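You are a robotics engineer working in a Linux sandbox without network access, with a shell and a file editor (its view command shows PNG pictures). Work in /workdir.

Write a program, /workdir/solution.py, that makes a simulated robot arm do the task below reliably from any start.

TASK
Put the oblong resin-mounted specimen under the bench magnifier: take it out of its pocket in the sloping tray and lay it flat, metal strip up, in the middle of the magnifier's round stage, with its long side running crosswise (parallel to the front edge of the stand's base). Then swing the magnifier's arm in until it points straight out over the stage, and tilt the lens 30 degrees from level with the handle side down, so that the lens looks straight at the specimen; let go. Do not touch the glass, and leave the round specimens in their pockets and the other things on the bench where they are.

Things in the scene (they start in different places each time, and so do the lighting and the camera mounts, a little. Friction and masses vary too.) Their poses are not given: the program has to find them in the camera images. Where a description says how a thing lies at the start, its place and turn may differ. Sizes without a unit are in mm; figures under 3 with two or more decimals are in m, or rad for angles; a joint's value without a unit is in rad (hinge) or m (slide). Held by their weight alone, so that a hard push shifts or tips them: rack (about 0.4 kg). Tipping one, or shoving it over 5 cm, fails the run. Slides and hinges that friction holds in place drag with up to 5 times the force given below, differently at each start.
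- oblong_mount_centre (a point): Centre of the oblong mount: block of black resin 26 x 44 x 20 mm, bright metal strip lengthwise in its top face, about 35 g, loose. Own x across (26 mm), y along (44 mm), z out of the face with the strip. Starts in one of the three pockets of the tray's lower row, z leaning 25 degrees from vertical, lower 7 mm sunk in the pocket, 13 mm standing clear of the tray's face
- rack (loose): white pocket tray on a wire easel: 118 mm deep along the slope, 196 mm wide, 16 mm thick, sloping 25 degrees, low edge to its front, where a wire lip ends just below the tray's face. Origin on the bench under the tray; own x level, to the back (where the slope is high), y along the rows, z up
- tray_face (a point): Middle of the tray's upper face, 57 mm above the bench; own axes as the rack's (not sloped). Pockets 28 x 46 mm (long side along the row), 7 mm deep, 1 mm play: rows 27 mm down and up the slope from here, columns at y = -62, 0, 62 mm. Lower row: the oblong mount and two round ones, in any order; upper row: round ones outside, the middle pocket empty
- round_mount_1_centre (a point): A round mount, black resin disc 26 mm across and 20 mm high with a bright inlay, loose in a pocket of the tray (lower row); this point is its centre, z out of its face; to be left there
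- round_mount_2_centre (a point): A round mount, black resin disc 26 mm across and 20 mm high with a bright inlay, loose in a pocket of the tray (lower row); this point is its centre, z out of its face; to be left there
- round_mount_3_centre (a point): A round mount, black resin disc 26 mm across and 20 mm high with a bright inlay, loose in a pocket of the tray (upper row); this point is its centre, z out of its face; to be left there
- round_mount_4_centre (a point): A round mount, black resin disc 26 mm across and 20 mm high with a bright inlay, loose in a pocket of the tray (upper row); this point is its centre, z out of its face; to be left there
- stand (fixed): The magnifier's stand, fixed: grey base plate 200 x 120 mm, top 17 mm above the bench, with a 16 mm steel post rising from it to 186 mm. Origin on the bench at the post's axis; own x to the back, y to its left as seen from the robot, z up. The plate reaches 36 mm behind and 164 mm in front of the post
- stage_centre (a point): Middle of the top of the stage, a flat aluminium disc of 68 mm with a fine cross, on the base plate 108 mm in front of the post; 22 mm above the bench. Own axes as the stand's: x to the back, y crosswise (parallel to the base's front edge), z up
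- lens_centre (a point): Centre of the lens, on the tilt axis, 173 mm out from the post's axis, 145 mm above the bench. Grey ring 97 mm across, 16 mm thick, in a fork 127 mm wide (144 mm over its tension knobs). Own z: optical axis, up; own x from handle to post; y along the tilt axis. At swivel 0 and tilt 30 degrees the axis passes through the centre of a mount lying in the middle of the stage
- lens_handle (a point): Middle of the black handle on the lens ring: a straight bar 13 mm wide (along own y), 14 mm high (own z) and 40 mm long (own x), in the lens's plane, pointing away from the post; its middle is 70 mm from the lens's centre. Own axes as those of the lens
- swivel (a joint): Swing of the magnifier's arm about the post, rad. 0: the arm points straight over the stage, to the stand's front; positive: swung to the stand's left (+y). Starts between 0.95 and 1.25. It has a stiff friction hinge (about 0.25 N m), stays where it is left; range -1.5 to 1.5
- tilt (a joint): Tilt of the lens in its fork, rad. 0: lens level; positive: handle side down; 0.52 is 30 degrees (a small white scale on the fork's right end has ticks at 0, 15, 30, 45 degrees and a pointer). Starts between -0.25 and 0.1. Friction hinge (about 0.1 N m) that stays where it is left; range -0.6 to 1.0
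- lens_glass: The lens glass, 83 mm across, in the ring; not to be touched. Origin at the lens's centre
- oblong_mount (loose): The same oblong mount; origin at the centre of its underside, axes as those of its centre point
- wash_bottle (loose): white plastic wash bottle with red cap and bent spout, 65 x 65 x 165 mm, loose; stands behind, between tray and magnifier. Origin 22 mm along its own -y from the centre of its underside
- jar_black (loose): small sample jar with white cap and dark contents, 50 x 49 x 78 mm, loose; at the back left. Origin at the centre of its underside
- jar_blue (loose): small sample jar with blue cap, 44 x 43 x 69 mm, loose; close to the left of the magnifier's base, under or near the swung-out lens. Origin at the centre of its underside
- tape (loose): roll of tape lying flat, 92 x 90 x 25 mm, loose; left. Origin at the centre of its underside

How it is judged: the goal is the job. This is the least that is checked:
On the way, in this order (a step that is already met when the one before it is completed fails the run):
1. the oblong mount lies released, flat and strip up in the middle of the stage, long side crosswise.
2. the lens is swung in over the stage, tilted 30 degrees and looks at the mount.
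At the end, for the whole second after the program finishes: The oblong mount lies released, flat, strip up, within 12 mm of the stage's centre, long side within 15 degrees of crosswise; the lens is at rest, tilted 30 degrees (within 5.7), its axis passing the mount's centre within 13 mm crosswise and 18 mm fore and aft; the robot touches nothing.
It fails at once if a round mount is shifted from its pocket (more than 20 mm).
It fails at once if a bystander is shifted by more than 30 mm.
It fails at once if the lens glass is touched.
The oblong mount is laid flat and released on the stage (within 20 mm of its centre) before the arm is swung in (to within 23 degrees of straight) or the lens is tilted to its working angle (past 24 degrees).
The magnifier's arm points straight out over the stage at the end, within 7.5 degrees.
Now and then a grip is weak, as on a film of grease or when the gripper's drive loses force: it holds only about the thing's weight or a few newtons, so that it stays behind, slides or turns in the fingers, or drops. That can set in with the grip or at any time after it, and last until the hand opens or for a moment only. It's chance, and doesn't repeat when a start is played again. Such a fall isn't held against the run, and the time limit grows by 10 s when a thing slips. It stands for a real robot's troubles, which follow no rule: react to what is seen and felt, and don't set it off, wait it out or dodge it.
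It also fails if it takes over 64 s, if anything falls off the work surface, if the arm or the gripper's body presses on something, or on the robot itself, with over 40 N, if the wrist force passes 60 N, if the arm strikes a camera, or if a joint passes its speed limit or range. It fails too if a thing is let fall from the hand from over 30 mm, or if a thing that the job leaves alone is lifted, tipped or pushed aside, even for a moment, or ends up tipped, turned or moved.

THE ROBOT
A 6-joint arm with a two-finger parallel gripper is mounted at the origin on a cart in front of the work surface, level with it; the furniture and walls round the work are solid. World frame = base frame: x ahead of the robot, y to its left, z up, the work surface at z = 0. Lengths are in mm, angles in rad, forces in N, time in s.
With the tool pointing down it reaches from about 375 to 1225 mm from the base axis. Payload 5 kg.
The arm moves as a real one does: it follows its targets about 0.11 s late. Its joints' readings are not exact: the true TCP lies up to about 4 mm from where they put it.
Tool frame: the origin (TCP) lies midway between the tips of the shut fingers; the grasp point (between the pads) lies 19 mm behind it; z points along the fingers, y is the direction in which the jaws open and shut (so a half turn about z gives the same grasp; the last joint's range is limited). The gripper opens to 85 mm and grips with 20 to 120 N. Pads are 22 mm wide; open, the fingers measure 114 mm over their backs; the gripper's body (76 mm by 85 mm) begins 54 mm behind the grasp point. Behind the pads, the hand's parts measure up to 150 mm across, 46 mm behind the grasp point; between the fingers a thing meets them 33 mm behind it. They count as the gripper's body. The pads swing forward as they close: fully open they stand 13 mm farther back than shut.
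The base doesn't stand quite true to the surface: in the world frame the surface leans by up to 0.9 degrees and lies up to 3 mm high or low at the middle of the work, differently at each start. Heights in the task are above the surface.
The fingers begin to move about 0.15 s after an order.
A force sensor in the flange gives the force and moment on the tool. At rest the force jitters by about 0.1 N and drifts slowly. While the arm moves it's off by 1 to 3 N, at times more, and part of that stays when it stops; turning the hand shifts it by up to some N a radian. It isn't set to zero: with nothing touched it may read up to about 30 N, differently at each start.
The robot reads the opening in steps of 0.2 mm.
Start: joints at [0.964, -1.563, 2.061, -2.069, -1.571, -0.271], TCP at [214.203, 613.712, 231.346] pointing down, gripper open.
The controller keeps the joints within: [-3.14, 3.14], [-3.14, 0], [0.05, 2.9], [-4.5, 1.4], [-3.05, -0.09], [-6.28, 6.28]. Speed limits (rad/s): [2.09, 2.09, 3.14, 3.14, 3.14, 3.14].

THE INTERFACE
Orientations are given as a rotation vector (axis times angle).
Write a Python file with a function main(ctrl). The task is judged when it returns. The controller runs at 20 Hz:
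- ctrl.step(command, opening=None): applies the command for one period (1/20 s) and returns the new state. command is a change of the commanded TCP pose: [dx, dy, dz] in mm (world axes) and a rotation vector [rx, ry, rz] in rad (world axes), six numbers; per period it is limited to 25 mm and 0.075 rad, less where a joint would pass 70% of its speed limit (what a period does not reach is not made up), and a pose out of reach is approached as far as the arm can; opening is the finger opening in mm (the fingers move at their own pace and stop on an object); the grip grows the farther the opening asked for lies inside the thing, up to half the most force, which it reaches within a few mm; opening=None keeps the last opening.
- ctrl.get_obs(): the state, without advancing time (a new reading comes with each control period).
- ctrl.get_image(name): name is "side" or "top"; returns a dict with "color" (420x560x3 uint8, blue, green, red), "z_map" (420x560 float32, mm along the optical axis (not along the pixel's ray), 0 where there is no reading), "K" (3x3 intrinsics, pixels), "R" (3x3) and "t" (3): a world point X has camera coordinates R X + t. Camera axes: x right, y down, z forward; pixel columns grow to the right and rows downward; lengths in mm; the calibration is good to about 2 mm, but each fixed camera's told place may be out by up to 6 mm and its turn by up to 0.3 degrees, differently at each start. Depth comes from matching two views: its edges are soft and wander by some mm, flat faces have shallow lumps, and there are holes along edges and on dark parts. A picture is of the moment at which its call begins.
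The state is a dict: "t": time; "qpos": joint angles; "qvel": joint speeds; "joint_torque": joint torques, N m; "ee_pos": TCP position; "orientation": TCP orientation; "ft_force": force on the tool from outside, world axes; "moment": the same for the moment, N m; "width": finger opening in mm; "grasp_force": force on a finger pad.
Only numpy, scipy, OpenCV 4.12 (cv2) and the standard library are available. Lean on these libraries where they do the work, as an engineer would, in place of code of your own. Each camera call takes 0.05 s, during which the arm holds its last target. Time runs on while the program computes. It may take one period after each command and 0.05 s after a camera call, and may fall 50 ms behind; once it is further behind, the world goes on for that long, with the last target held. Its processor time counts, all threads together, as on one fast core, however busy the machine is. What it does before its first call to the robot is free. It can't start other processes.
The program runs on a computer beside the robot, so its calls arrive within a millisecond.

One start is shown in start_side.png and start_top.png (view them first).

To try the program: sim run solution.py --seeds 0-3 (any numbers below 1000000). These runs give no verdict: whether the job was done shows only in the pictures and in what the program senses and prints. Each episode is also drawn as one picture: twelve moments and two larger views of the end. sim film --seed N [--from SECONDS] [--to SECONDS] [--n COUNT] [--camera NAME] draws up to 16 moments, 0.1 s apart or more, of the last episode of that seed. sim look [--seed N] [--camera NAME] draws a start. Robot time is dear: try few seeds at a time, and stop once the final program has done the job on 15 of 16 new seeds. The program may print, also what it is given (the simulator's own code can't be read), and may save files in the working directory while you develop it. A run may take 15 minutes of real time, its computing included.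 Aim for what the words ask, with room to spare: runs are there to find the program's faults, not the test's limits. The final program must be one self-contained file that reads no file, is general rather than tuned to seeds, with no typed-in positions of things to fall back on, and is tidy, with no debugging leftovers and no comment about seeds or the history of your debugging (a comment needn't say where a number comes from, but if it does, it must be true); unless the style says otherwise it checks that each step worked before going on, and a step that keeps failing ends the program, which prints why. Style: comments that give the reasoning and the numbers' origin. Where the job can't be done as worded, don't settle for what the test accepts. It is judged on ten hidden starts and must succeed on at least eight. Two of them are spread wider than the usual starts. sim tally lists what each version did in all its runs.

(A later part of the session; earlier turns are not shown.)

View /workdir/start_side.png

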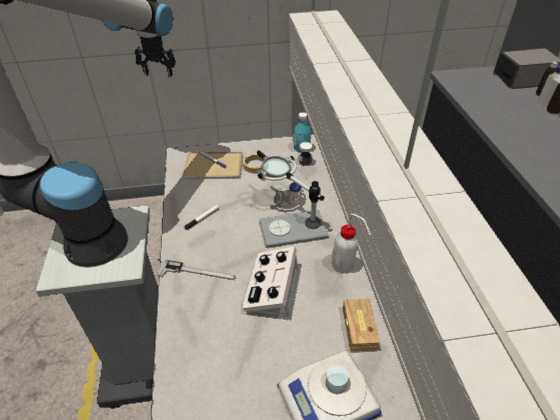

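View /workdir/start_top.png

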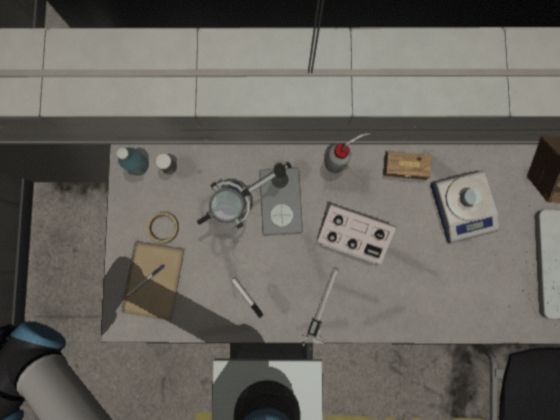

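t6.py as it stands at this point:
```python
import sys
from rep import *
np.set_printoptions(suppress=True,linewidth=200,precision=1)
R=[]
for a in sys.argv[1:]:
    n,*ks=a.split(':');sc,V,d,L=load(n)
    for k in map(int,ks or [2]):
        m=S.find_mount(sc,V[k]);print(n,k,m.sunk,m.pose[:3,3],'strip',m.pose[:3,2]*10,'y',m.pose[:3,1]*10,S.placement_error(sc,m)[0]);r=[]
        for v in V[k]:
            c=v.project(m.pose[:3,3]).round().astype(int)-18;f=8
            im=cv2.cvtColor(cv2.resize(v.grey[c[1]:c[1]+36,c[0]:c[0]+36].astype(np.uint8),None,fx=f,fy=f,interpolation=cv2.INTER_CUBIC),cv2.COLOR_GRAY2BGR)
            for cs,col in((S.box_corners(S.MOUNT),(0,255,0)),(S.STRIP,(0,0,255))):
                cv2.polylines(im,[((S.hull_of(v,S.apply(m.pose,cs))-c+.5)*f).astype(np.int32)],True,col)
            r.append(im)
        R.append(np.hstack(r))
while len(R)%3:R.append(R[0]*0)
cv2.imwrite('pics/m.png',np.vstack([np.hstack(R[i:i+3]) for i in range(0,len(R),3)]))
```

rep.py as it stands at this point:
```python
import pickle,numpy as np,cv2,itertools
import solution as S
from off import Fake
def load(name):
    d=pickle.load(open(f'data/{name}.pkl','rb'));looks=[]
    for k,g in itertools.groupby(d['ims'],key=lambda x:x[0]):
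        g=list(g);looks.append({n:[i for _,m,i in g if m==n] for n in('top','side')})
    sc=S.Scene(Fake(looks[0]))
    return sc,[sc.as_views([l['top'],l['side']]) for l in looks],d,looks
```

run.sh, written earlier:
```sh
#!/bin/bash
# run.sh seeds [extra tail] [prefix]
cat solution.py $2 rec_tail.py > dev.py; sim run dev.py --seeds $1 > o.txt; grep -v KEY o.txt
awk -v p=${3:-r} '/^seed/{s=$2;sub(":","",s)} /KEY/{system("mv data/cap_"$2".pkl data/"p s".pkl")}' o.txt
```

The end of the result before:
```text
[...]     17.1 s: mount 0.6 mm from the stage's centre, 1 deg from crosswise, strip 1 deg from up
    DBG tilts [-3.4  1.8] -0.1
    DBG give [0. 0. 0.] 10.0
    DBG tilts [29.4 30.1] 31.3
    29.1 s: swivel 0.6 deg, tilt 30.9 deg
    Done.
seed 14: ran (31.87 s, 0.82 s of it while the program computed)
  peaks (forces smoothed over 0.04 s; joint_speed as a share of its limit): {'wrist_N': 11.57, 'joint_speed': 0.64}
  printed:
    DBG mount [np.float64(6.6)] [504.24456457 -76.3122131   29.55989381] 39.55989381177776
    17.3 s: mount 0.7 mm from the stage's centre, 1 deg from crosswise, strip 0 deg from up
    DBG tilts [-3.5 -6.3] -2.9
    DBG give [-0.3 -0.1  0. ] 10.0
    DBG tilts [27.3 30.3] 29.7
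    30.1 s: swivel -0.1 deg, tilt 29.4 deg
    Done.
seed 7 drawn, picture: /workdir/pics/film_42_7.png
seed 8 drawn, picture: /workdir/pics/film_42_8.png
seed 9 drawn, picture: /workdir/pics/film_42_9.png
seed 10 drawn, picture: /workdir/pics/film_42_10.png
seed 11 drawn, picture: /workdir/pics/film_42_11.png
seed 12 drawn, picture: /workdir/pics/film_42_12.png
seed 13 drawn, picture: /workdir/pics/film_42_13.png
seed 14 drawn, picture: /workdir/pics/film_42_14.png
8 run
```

```bash
cd /workdir; cat > h_tail.py <<'E'


_transfer = transfer
_first = [True]
def transfer(arm, scene, mount):
    if not _first: return _transfer(arm, scene, mount)
    _first.pop()
    kind, yaw = open('/workdir/scen.txt').read().split(); yaw=np.radians(float(yaw))
    M = mount.pose
    def grasp(axis, pitch, depth):
        jaws = M[:3, axis]*(1 if axis==0 else -1); pt = pose(rotvec=M[:3,axis]*np.radians(pitch))[:3,:3] @ -M[:3,2]
        return tool_pose(M[:3,3], pt, jaws) @ pose(UP*depth)
    def rest(T, z):
        return shifted(T, UP*(z-apply(T, box_corners(MOUNT))[:,2].min()))
    free = apply(scene.stand, (-215, -60, 0))
    axis, pick = 0, grasp(0, 0, 1)
    if kind == 'stay': goal = M @ pose((0,0,3))
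    if kind == 'tray': goal = M @ pose((-14, 6, 14), (0,0,yaw))
    if kind == 'rim': goal = M @ pose((-3, 5, 10), (0,0,yaw))
    if kind == 'lip': goal = M @ pose((-30, 0, 11), (0,0,yaw))
    if kind == 'front': goal = rest(scene.rack @ pose((-82, relative(scene.rack,M[:3,3])[1], 0),(0,0,yaw)), 22)
    if kind == 'edge': goal = rest(scene.stand @ pose((-135, -64, 0),(0,0,yaw)), 24)
    if kind == 'stage': goal = rest(scene.stand @ pose((-112, -35, 0),(0,0,yaw)), 30)
    if kind == 'side':
        axis, pick = 1, grasp(1, 25, -2); goal = rest(pose(free,(0,0,yaw)) @ pose(rotvec=(0,-np.radians(70),0)), 6)
    if kind == 'end':
        pick = grasp(0, 25, -2); goal = rest(pose(free,(0,0,yaw)) @ pose(rotvec=(-np.radians(75),0,0)), 4)
    place = goal @ np.linalg.inv(M) @ pick
    w = MOUNT[axis]
    travel(arm, scene, backed_off(pick), w+14); arm.move(pick, speed=60); arm.wait(.1); arm.fingers(8)
    if kind != 'stay': arm.move(shifted(arm.target, mount.normal*LIFT), speed=80)
    if kind in ('stay','tray','rim','lip'): route=[place]
    else:
        route = find_route(scene, arm.target, shifted(place,UP*20), w, np.linalg.inv(pick) @ M)
        if route is None: raise Failure('harness has no route')
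        route.append(place)
    for T in route: arm.move(T)
    arm.wait(.2); arm.fingers(w+14); arm.move(shifted(arm.target, UP*40))
    return 'HARNESS '+kind
_plan=plan_transfer
def plan_transfer(scene,mount):
    print('DBG from',mount.pose[:3,3].round(),'strip',mount.pose[:3,2].round(2),'long',mount.pose[:3,1].round(2),mount.sunk)
    p=_plan(scene,mount);print('DBG plan',p.width,as_vector(p.pick).round(2),as_vector(p.place).round(2),len(p.route));return p
E
h(){ echo "$2 $3" > scen.txt; ./run.sh $1 h_tail.py h$2; }; h 20 tray 15; h 21 side 90; h 22 edge 20; h 23 front 10
```

```text
seed 20: ran (13.87 s, 0.62 s of it while the program computed)
  peaks (forces smoothed over 0.04 s; joint_speed as a share of its limit): {'wrist_N': 10.25, 'joint_speed': 0.62}
  printed:
    9.1 s: HARNESS tray
    DBG mount [np.float64(4.4)] [ 377.83477384 -326.7832894     9.23195955] 19.231959548479107
    11.9 s: mount 431.9 mm from the stage's centre, 18 deg from crosswise, strip 180 deg from up
    DBG from [ 378. -324.   10.] strip [ 0.  0. -1.] long [-0.26 -0.97 -0.  ] 0.0
    Stopped: the oblong mount lies where the hand cannot take it.
seed 20 drawn, picture: /workdir/pics/film_43_20.png
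1 run
seed 21: ran (18.67 s, 1.42 s of it while the program computed)
  peaks (forces smoothed over 0.04 s; joint_speed as a share of its limit): {'wrist_N': 10.44, 'joint_speed': 0.64}
  printed:
    14.0 s: HARNESS side
    DBG mount [np.float64(0.0)] [ 806.58203747 -504.18236876  114.08740452] 124.08740451899135
    16.1 s: mount 665.0 mm from the stage's centre, 6 deg from crosswise, strip 0 deg from up
    DBG from [ 837. -542.   10.] strip [0. 0. 1.] long [0. 1. 0.] 0.0
    Stopped: the oblong mount lies where the hand cannot take it.
seed 21 drawn, picture: /workdir/pics/film_44_21.png
1 run
seed 22: ran (41.0 s, 1.1 s of it while the program computed)
  peaks (forces smoothed over 0.04 s; joint_speed as a share of its limit): {'wrist_N': 13.99, 'joint_speed': 0.57}
  printed:
    10.8 s: HARNESS edge
    DBG mount [np.float64(13.0)] [494.85570315 -43.60468298  21.29291013] 31.292910128290572
    13.2 s: mount 78.3 mm from the stage's centre, 1 deg from crosswise, strip 1 deg from up
    DBG from [495. -43.  10.] strip [ 0.01 -0.01  1.  ] long [-0.08  1.    0.01] 0.0
    DBG plan 26.0 [ 4.9465e+02 -4.3020e+01  4.9400e+00  1.0000e-02  1.0000e-02  8.0000e-02] [ 5.1132e+02  3.3410e+01  2.6780e+01  0.0000e+00 -0.0000e+00  8.0000e-02] 2
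    DBG mount [np.float64(6.6)] [511.48534737  34.78358502  29.58617301] 39.586173014297536
    27.2 s: mount 2.9 mm from the stage's centre, 1 deg from crosswise, strip 0 deg from up
    DBG tilts [-0.4 -4.2] -3.7
    DBG give [ 1.2  0.5 -0.1] 10.0
    DBG tilts [29.3 31.4] 32.4
    39.2 s: swivel 0.3 deg, tilt 31.9 deg
    Done.
    WEAK (7.0, 0.6) (19.1, 0.0) (30.4, 36.0)
seed 22 drawn, picture: /workdir/pics/film_45_22.png
1 run
seed 23: stopped at 55.54 s: the program stopped with an error, or used up its computing time (55.54 s, 1.99 s of it while the program computed)
  peaks (forces smoothed over 0.04 s; joint_speed as a share of its limit): {'wrist_N': 14.79, 'joint_speed': 0.55}
  printed:
    Traceback (most recent call last):
      File "/workdir/dev.py", line 1156, in main
    OSError: [Errno 27] File too large
    10.0 s: HARNESS front
    DBG mount [np.float64(14.1)] [ 492.81912052 -327.66881026    9.80806895] 19.808068949455627
    12.9 s: mount 315.2 mm from the stage's centre, 27 deg from crosswise, strip 1 deg from up
    DBG from [ 493. -328.   10.] strip [-0.   -0.01  1.  ] long [-0.5  -0.86 -0.01] 0.0
    DBG plan 44.0 [ 4.9430e+02 -3.2857e+02  3.0000e+00 -1.2000e-01 -2.3000e-01  1.0400e+00] [ 5.7495e+02 -2.4000e+01  2.4770e+01 -1.4000e-01 -2.2000e-01  9.9000e-01] 1
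    DBG mount [np.float64(14.6)] [575.59596734 -21.99045985  31.45042261] 41.45042261104786
    30.1 s: mount 2.2 mm from the stage's centre, 30 deg from crosswise, strip 1 deg from up
    DBG from [574. -21.  33.] strip [0.01 0.01 1.  ] long [-0.56 -0.83  0.01] 0.0
    DBG plan 26.0 [ 5.7432e+02 -2.1100e+01  2.7350e+01 -1.0000e-02  1.0000e-02 -5.9000e-01] [ 5.7333e+02 -2.2930e+01  2.6780e+01 -0.0000e+00 -0.0000e+00 -6.0000e-02] 1
    DBG mount [np.float64(13.6)] [576.33776197 -24.11541613  30.69854252] 40.69854252063237
    43.1 s: mount 1.3 mm from the stage's centre, 1 deg from crosswise, strip 0 deg from up
    DBG tilts [3.9 5.1] 2.1
    DBG give [-1.7  0.7  0.7] 10.0
    DBG tilts [26.9 29.5] 29.0
    55.1 s: swivel 0.5 deg, tilt 28.8 deg
    Done.
    WEAK (20.1, 0.5) (20.2, 0.5) (46.5, 40.8)
seed 23 drawn, picture: /workdir/pics/film_46_23.png
1 run
sh: -c: line 1: syntax error near unexpected token `('
sh: -c: line 1: `mv data/cap_print('KEY',k).pkl data/hfront23.pkl'
```

```bash
cd /workdir; rm -f data/cap_*; sim film --seed 20 --from 8.2 --to 10 --n 8 --camera side; python3 t6.py htray20 hside21 hedge22 hedge22:3; python3 - <<'E'
from rep import *
R=[]
for n in('htray20','hside21','hedge22'):
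    sc,V,d,L=load(n);R.append(np.hstack([L[2]['top'][0]['color'][110:370,130:460],L[2]['side'][0]['color'][130:390,120:450]]))
cv2.imwrite('pics/m2.png',cv2.resize(np.vstack(R),None,fx=2.5,fy=2.5,interpolation=cv2.INTER_CUBIC))
E
```

View /workdir/pics/m2.png

```text
picture: /workdir/pics/part_1_20.png
DBG mount [np.float64(4.4)] [ 377.8 -326.8    9.2] 19.231959548479107
htray20 2 0.0 [ 377.9 -324.1   10.1] strip [  0.   0. -10.] y [-2.6 -9.7 -0. ] 431.92283828690125
DBG mount [np.float64(0.0)] [ 806.6 -504.2  114.1] 124.08740451899135
hside21 2 0.0 [ 837.2 -541.6   10. ] strip [ 0.  0. 10.] y [ 0. 10.  0.] 664.9590037965052
DBG mount [np.float64(13.0)] [494.9 -43.6  21.3] 31.292910128290572
hedge22 2 0.0 [494.7 -43.1  10.2] strip [ 0.1 -0.1 10. ] y [-0.8 10.   0.1] 78.27633091922507
DBG mount [np.float64(6.6)] [511.5  34.8  29.6] 39.586173014297536
hedge22 3 0.0 [510.5  36.2  32. ] strip [ 0.1  0.1 10. ] y [  0.9 -10.    0.1] 2.9129330485977074
```

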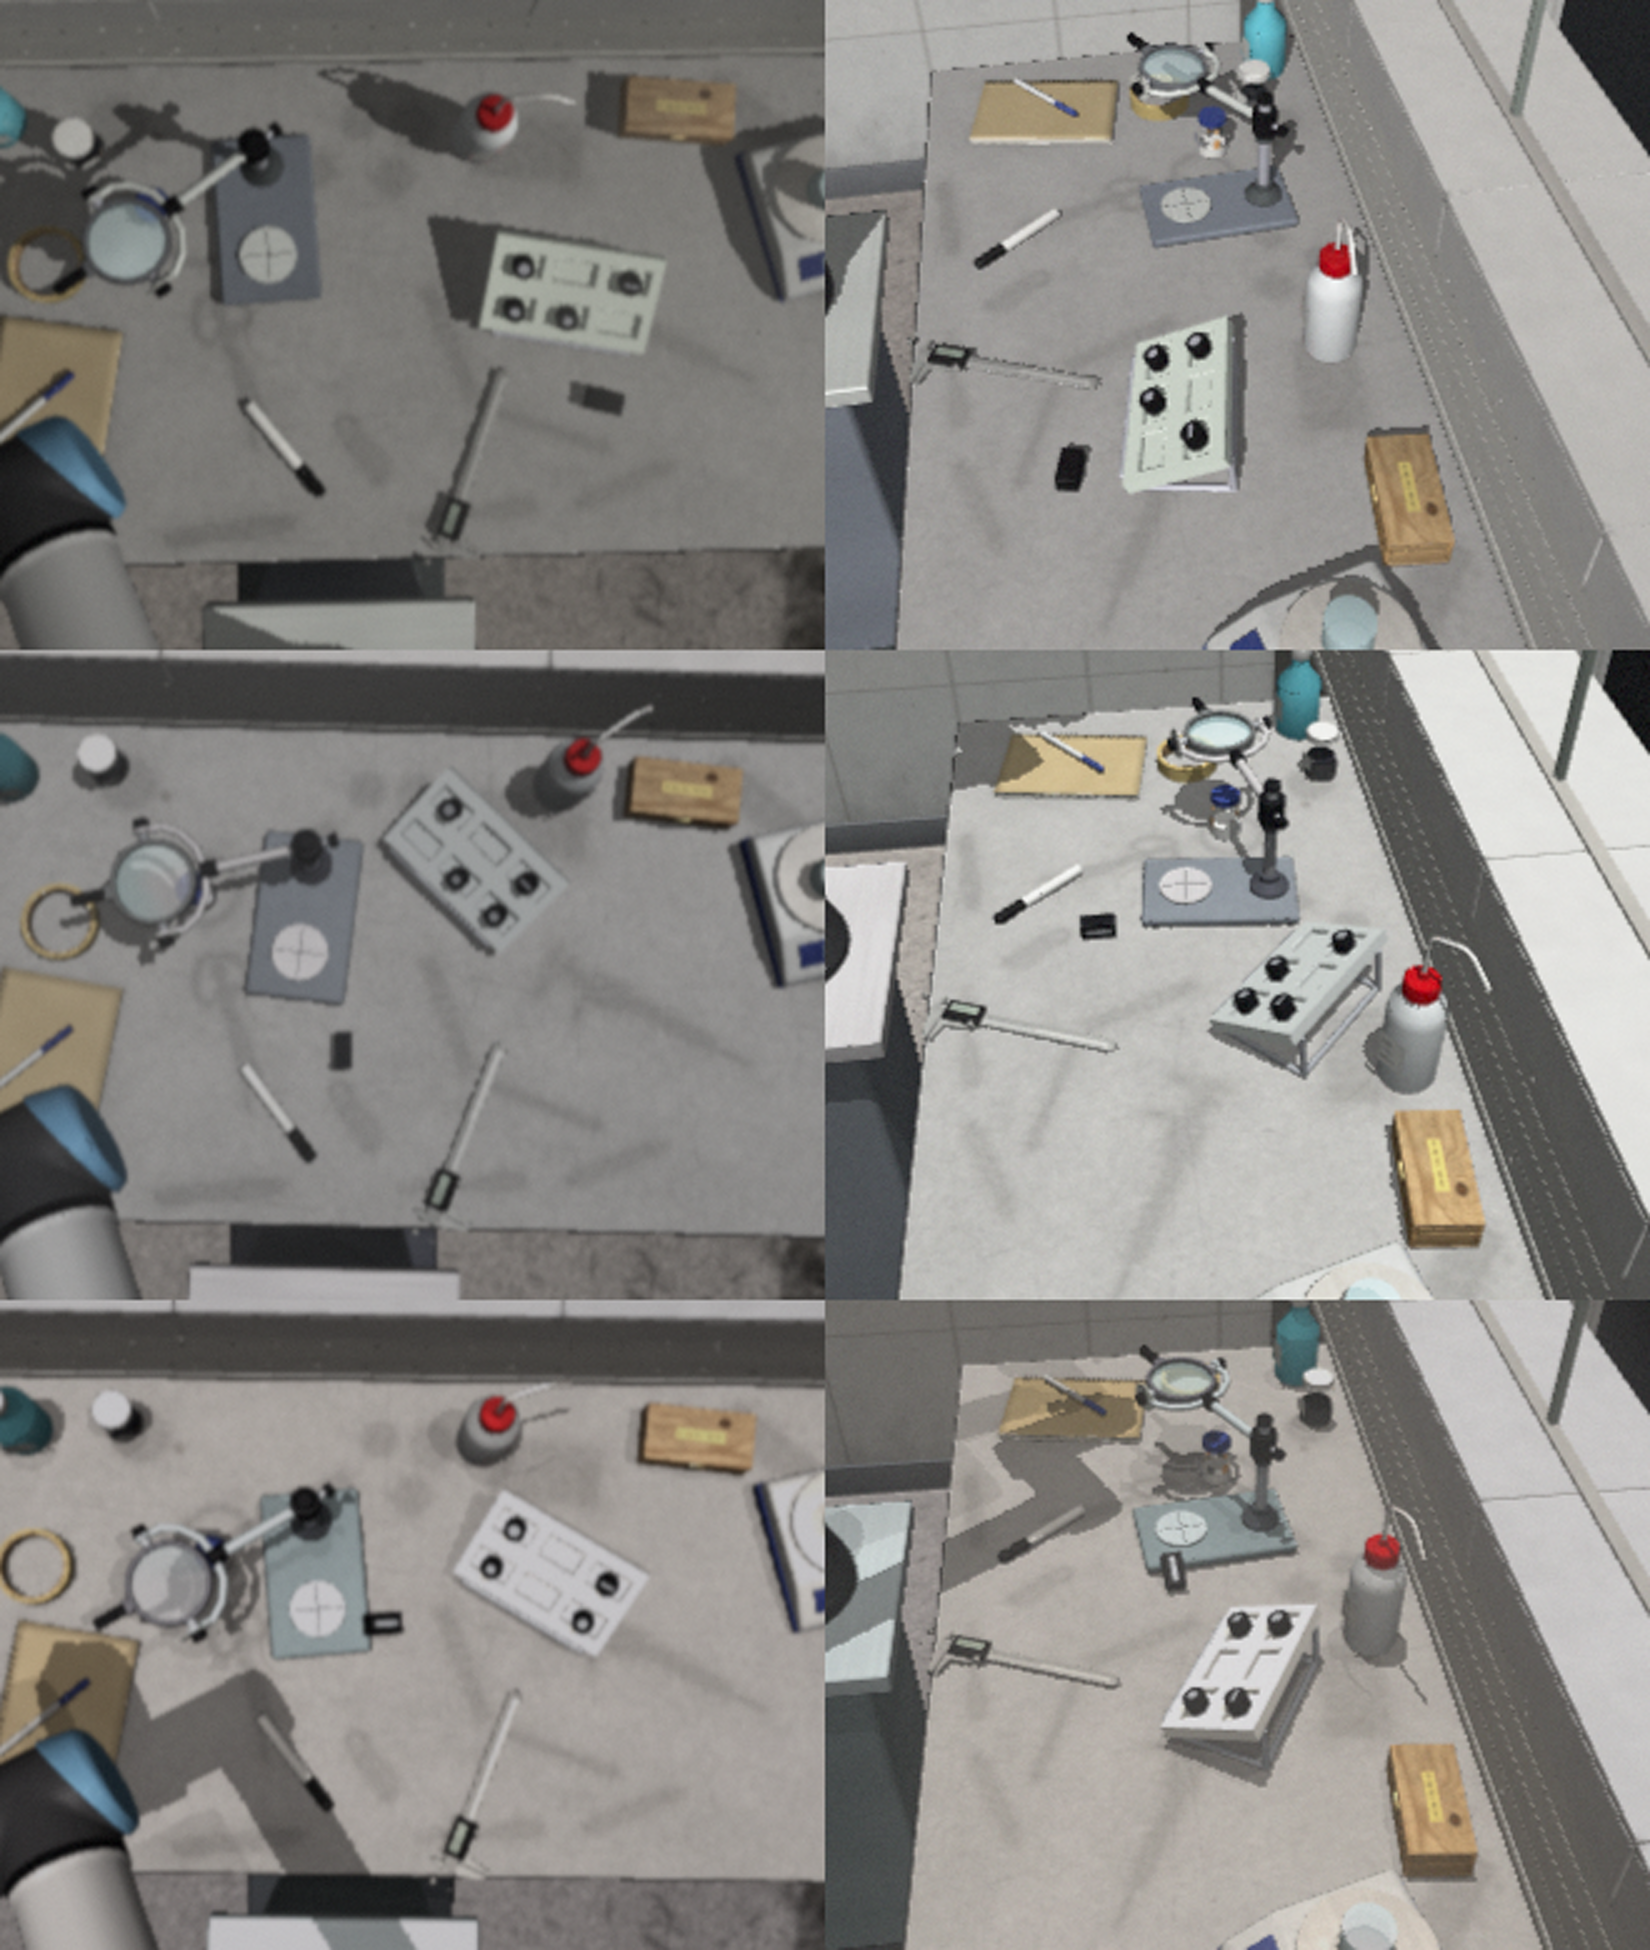

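```bash
cd /workdir; python3 - <<'E'
from rep import *
R=[]
np.set_printoptions(linewidth=220)
for n,p in(('htray20',(378,-324,10)),('hside21',None),('hedge22',(495,-43,10))):
    sc,V,d,L=load(n);r=[]
    if p is None:p=S.apply(sc.stand,(-215,-60,13))
    for k,v in enumerate(V[2]):
        c=v.project(np.array(p,float)).round().astype(int)-18;w=(slice(c[1],c[1]+36),slice(c[0],c[0]+36))
        r.append(cv2.cvtColor(np.clip((v.grey[w]/255)**.6*290,0,255).astype(np.uint8),cv2.COLOR_GRAY2BGR))
        r.append(cv2.applyColorMap(np.clip(np.nan_to_num(sc.first_views[k].depth-v.depth,nan=-9)[w]*6+40,0,255).astype(np.uint8),cv2.COLORMAP_TURBO))
        l,u=S.light_left(sc,sc.first_views[k],v)
        if n=='hside21':print((l[w][9:27,9:27]*100).astype(int))
    R.append(np.hstack(r))
cv2.imwrite('pics/m.png',cv2.resize(np.vstack(R),None,fx=11,fy=11,interpolation=0))
E
```

View /workdir/pics/m.png

```text
[[105 106 105 105 104 106 106 104 106 106 106 105 105 106 104 106 107 105]
 [106 105 105 104 106 105 106 104 102  99  99 101  99  98 101 105 106 107]
 [106 108 106 104 106 103 100  94  80  71  71  70  69  71  81  99 106 106]
 [104 107 105 106 106  99  82  67  43  29  29  28  28  30  56  94 105 105]
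 [106 106 105 105 105  92  61  40  17   8   8   8   8  13  46  92 108 105]
 [106 106 106 106 102  90  56  31  11   5   6   5   6  14  45  93 105 106]
 [106 106 106 106 104  92  55  31  10   5   5   5   6  12  45  93 106 104]
 [105 106 105 105 106  91  55  32  11   5   4   6   7  12  46  92 106 106]
 [107 106 106 105 104  93  55  32  11   5   5   5   6  11  44  91 105 106]
 [107 106 105 106 105  92  55  32  11   4   4   4   6  11  44  93 106 106]
 [105 105 106 106 104  91  55  32  11   6   4   6   6  12  45  91 105 105]
 [106 105 105 106 104  92  54  31  13   4   5   5   6  12  45  93 106 106]
 [106 107 106 106 104  92  53  29  11   5   4   3   7  11  44  92 105 105]
 [105 105 105 107 104  92  52  26  10   4   5   4   6  11  45  94 106 107]
 [105 106 106 108 103  88  49  22   9   5   5   4   6  10  44  92 104 106]
 [105 106 107 105  99  74  42  21   9   5   4   5   6  11  45  92 105 105]
 [106 105 106 103  95  65  39  23  12   8   8  12  14  22  51  95 105 106]
 [105 106 104 104  99  77  53  40  32  29  28  34  45  55  75 101 105 107]]
[[100 100 101 101 101 101 100 100 100 101 102 100 100 101 101 101 100 101]
 [101 100 101 102 100 100 100 101 100 101 100 101 102 101 101 101 100 100]
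 [101 101 101 100 101 100 102 101 101 101 101 100 101 100 100 101 101 100]
 [101 101 102 101 101 101 101 100 101 102 101 100 101 100 101 102 100 101]
 [101 101 100 102 101 101 100 101 100  96  96  93  93  93  95 101 101 100]
 [ 99  93  92  90  92  91  91  90  83  65  60  44  44  46  63  96 101  99]
 [ 89  45  42  24  25  20   6   7   3   4   5   4   3   3  21  67 101 101]
 [ 87  20   4   4   4   3   3   4   5   4   4   4   3   5  23  67 101 100]
 [ 86  20   4   3   4   4   3   5   3   4   4   7   5   6  24  66 101 101]
 [ 87  25   5   6   4   4   6   2   2   1   4   6   5   7  22  65 101 101]
 [ 89  35   8   7   6   2   0   1  -4  -6  -7  -6  -8  -1   6  55 101 101]
 [ 86  15  -5  -3   1   2   3   6  12  12  16  12  12   9   4  56 100 101]
 [ 87  17  -4   7  21  25  26  31  41  39  48  40  39  30  -4  51 100 101]
 [ 88  26   3  25  38  37  38  38  38  35  26  24  15  11  -4  51 100 101]
 [ 90  44  -8  -3   3   5   1  -1   2   7  15  14  14  18  26  58 100 101]
 [100  86  28  28  32  42  42  44  49  53  62  62  61  67  79  87 101 101]
 [101  96  80  80  85 101 101 101 102 101 101 101 101 100 102 101 100 101]
 [100 101 101 101 101 101 100 102 101 101 100 102 101 101 101 100 101 101]]
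```

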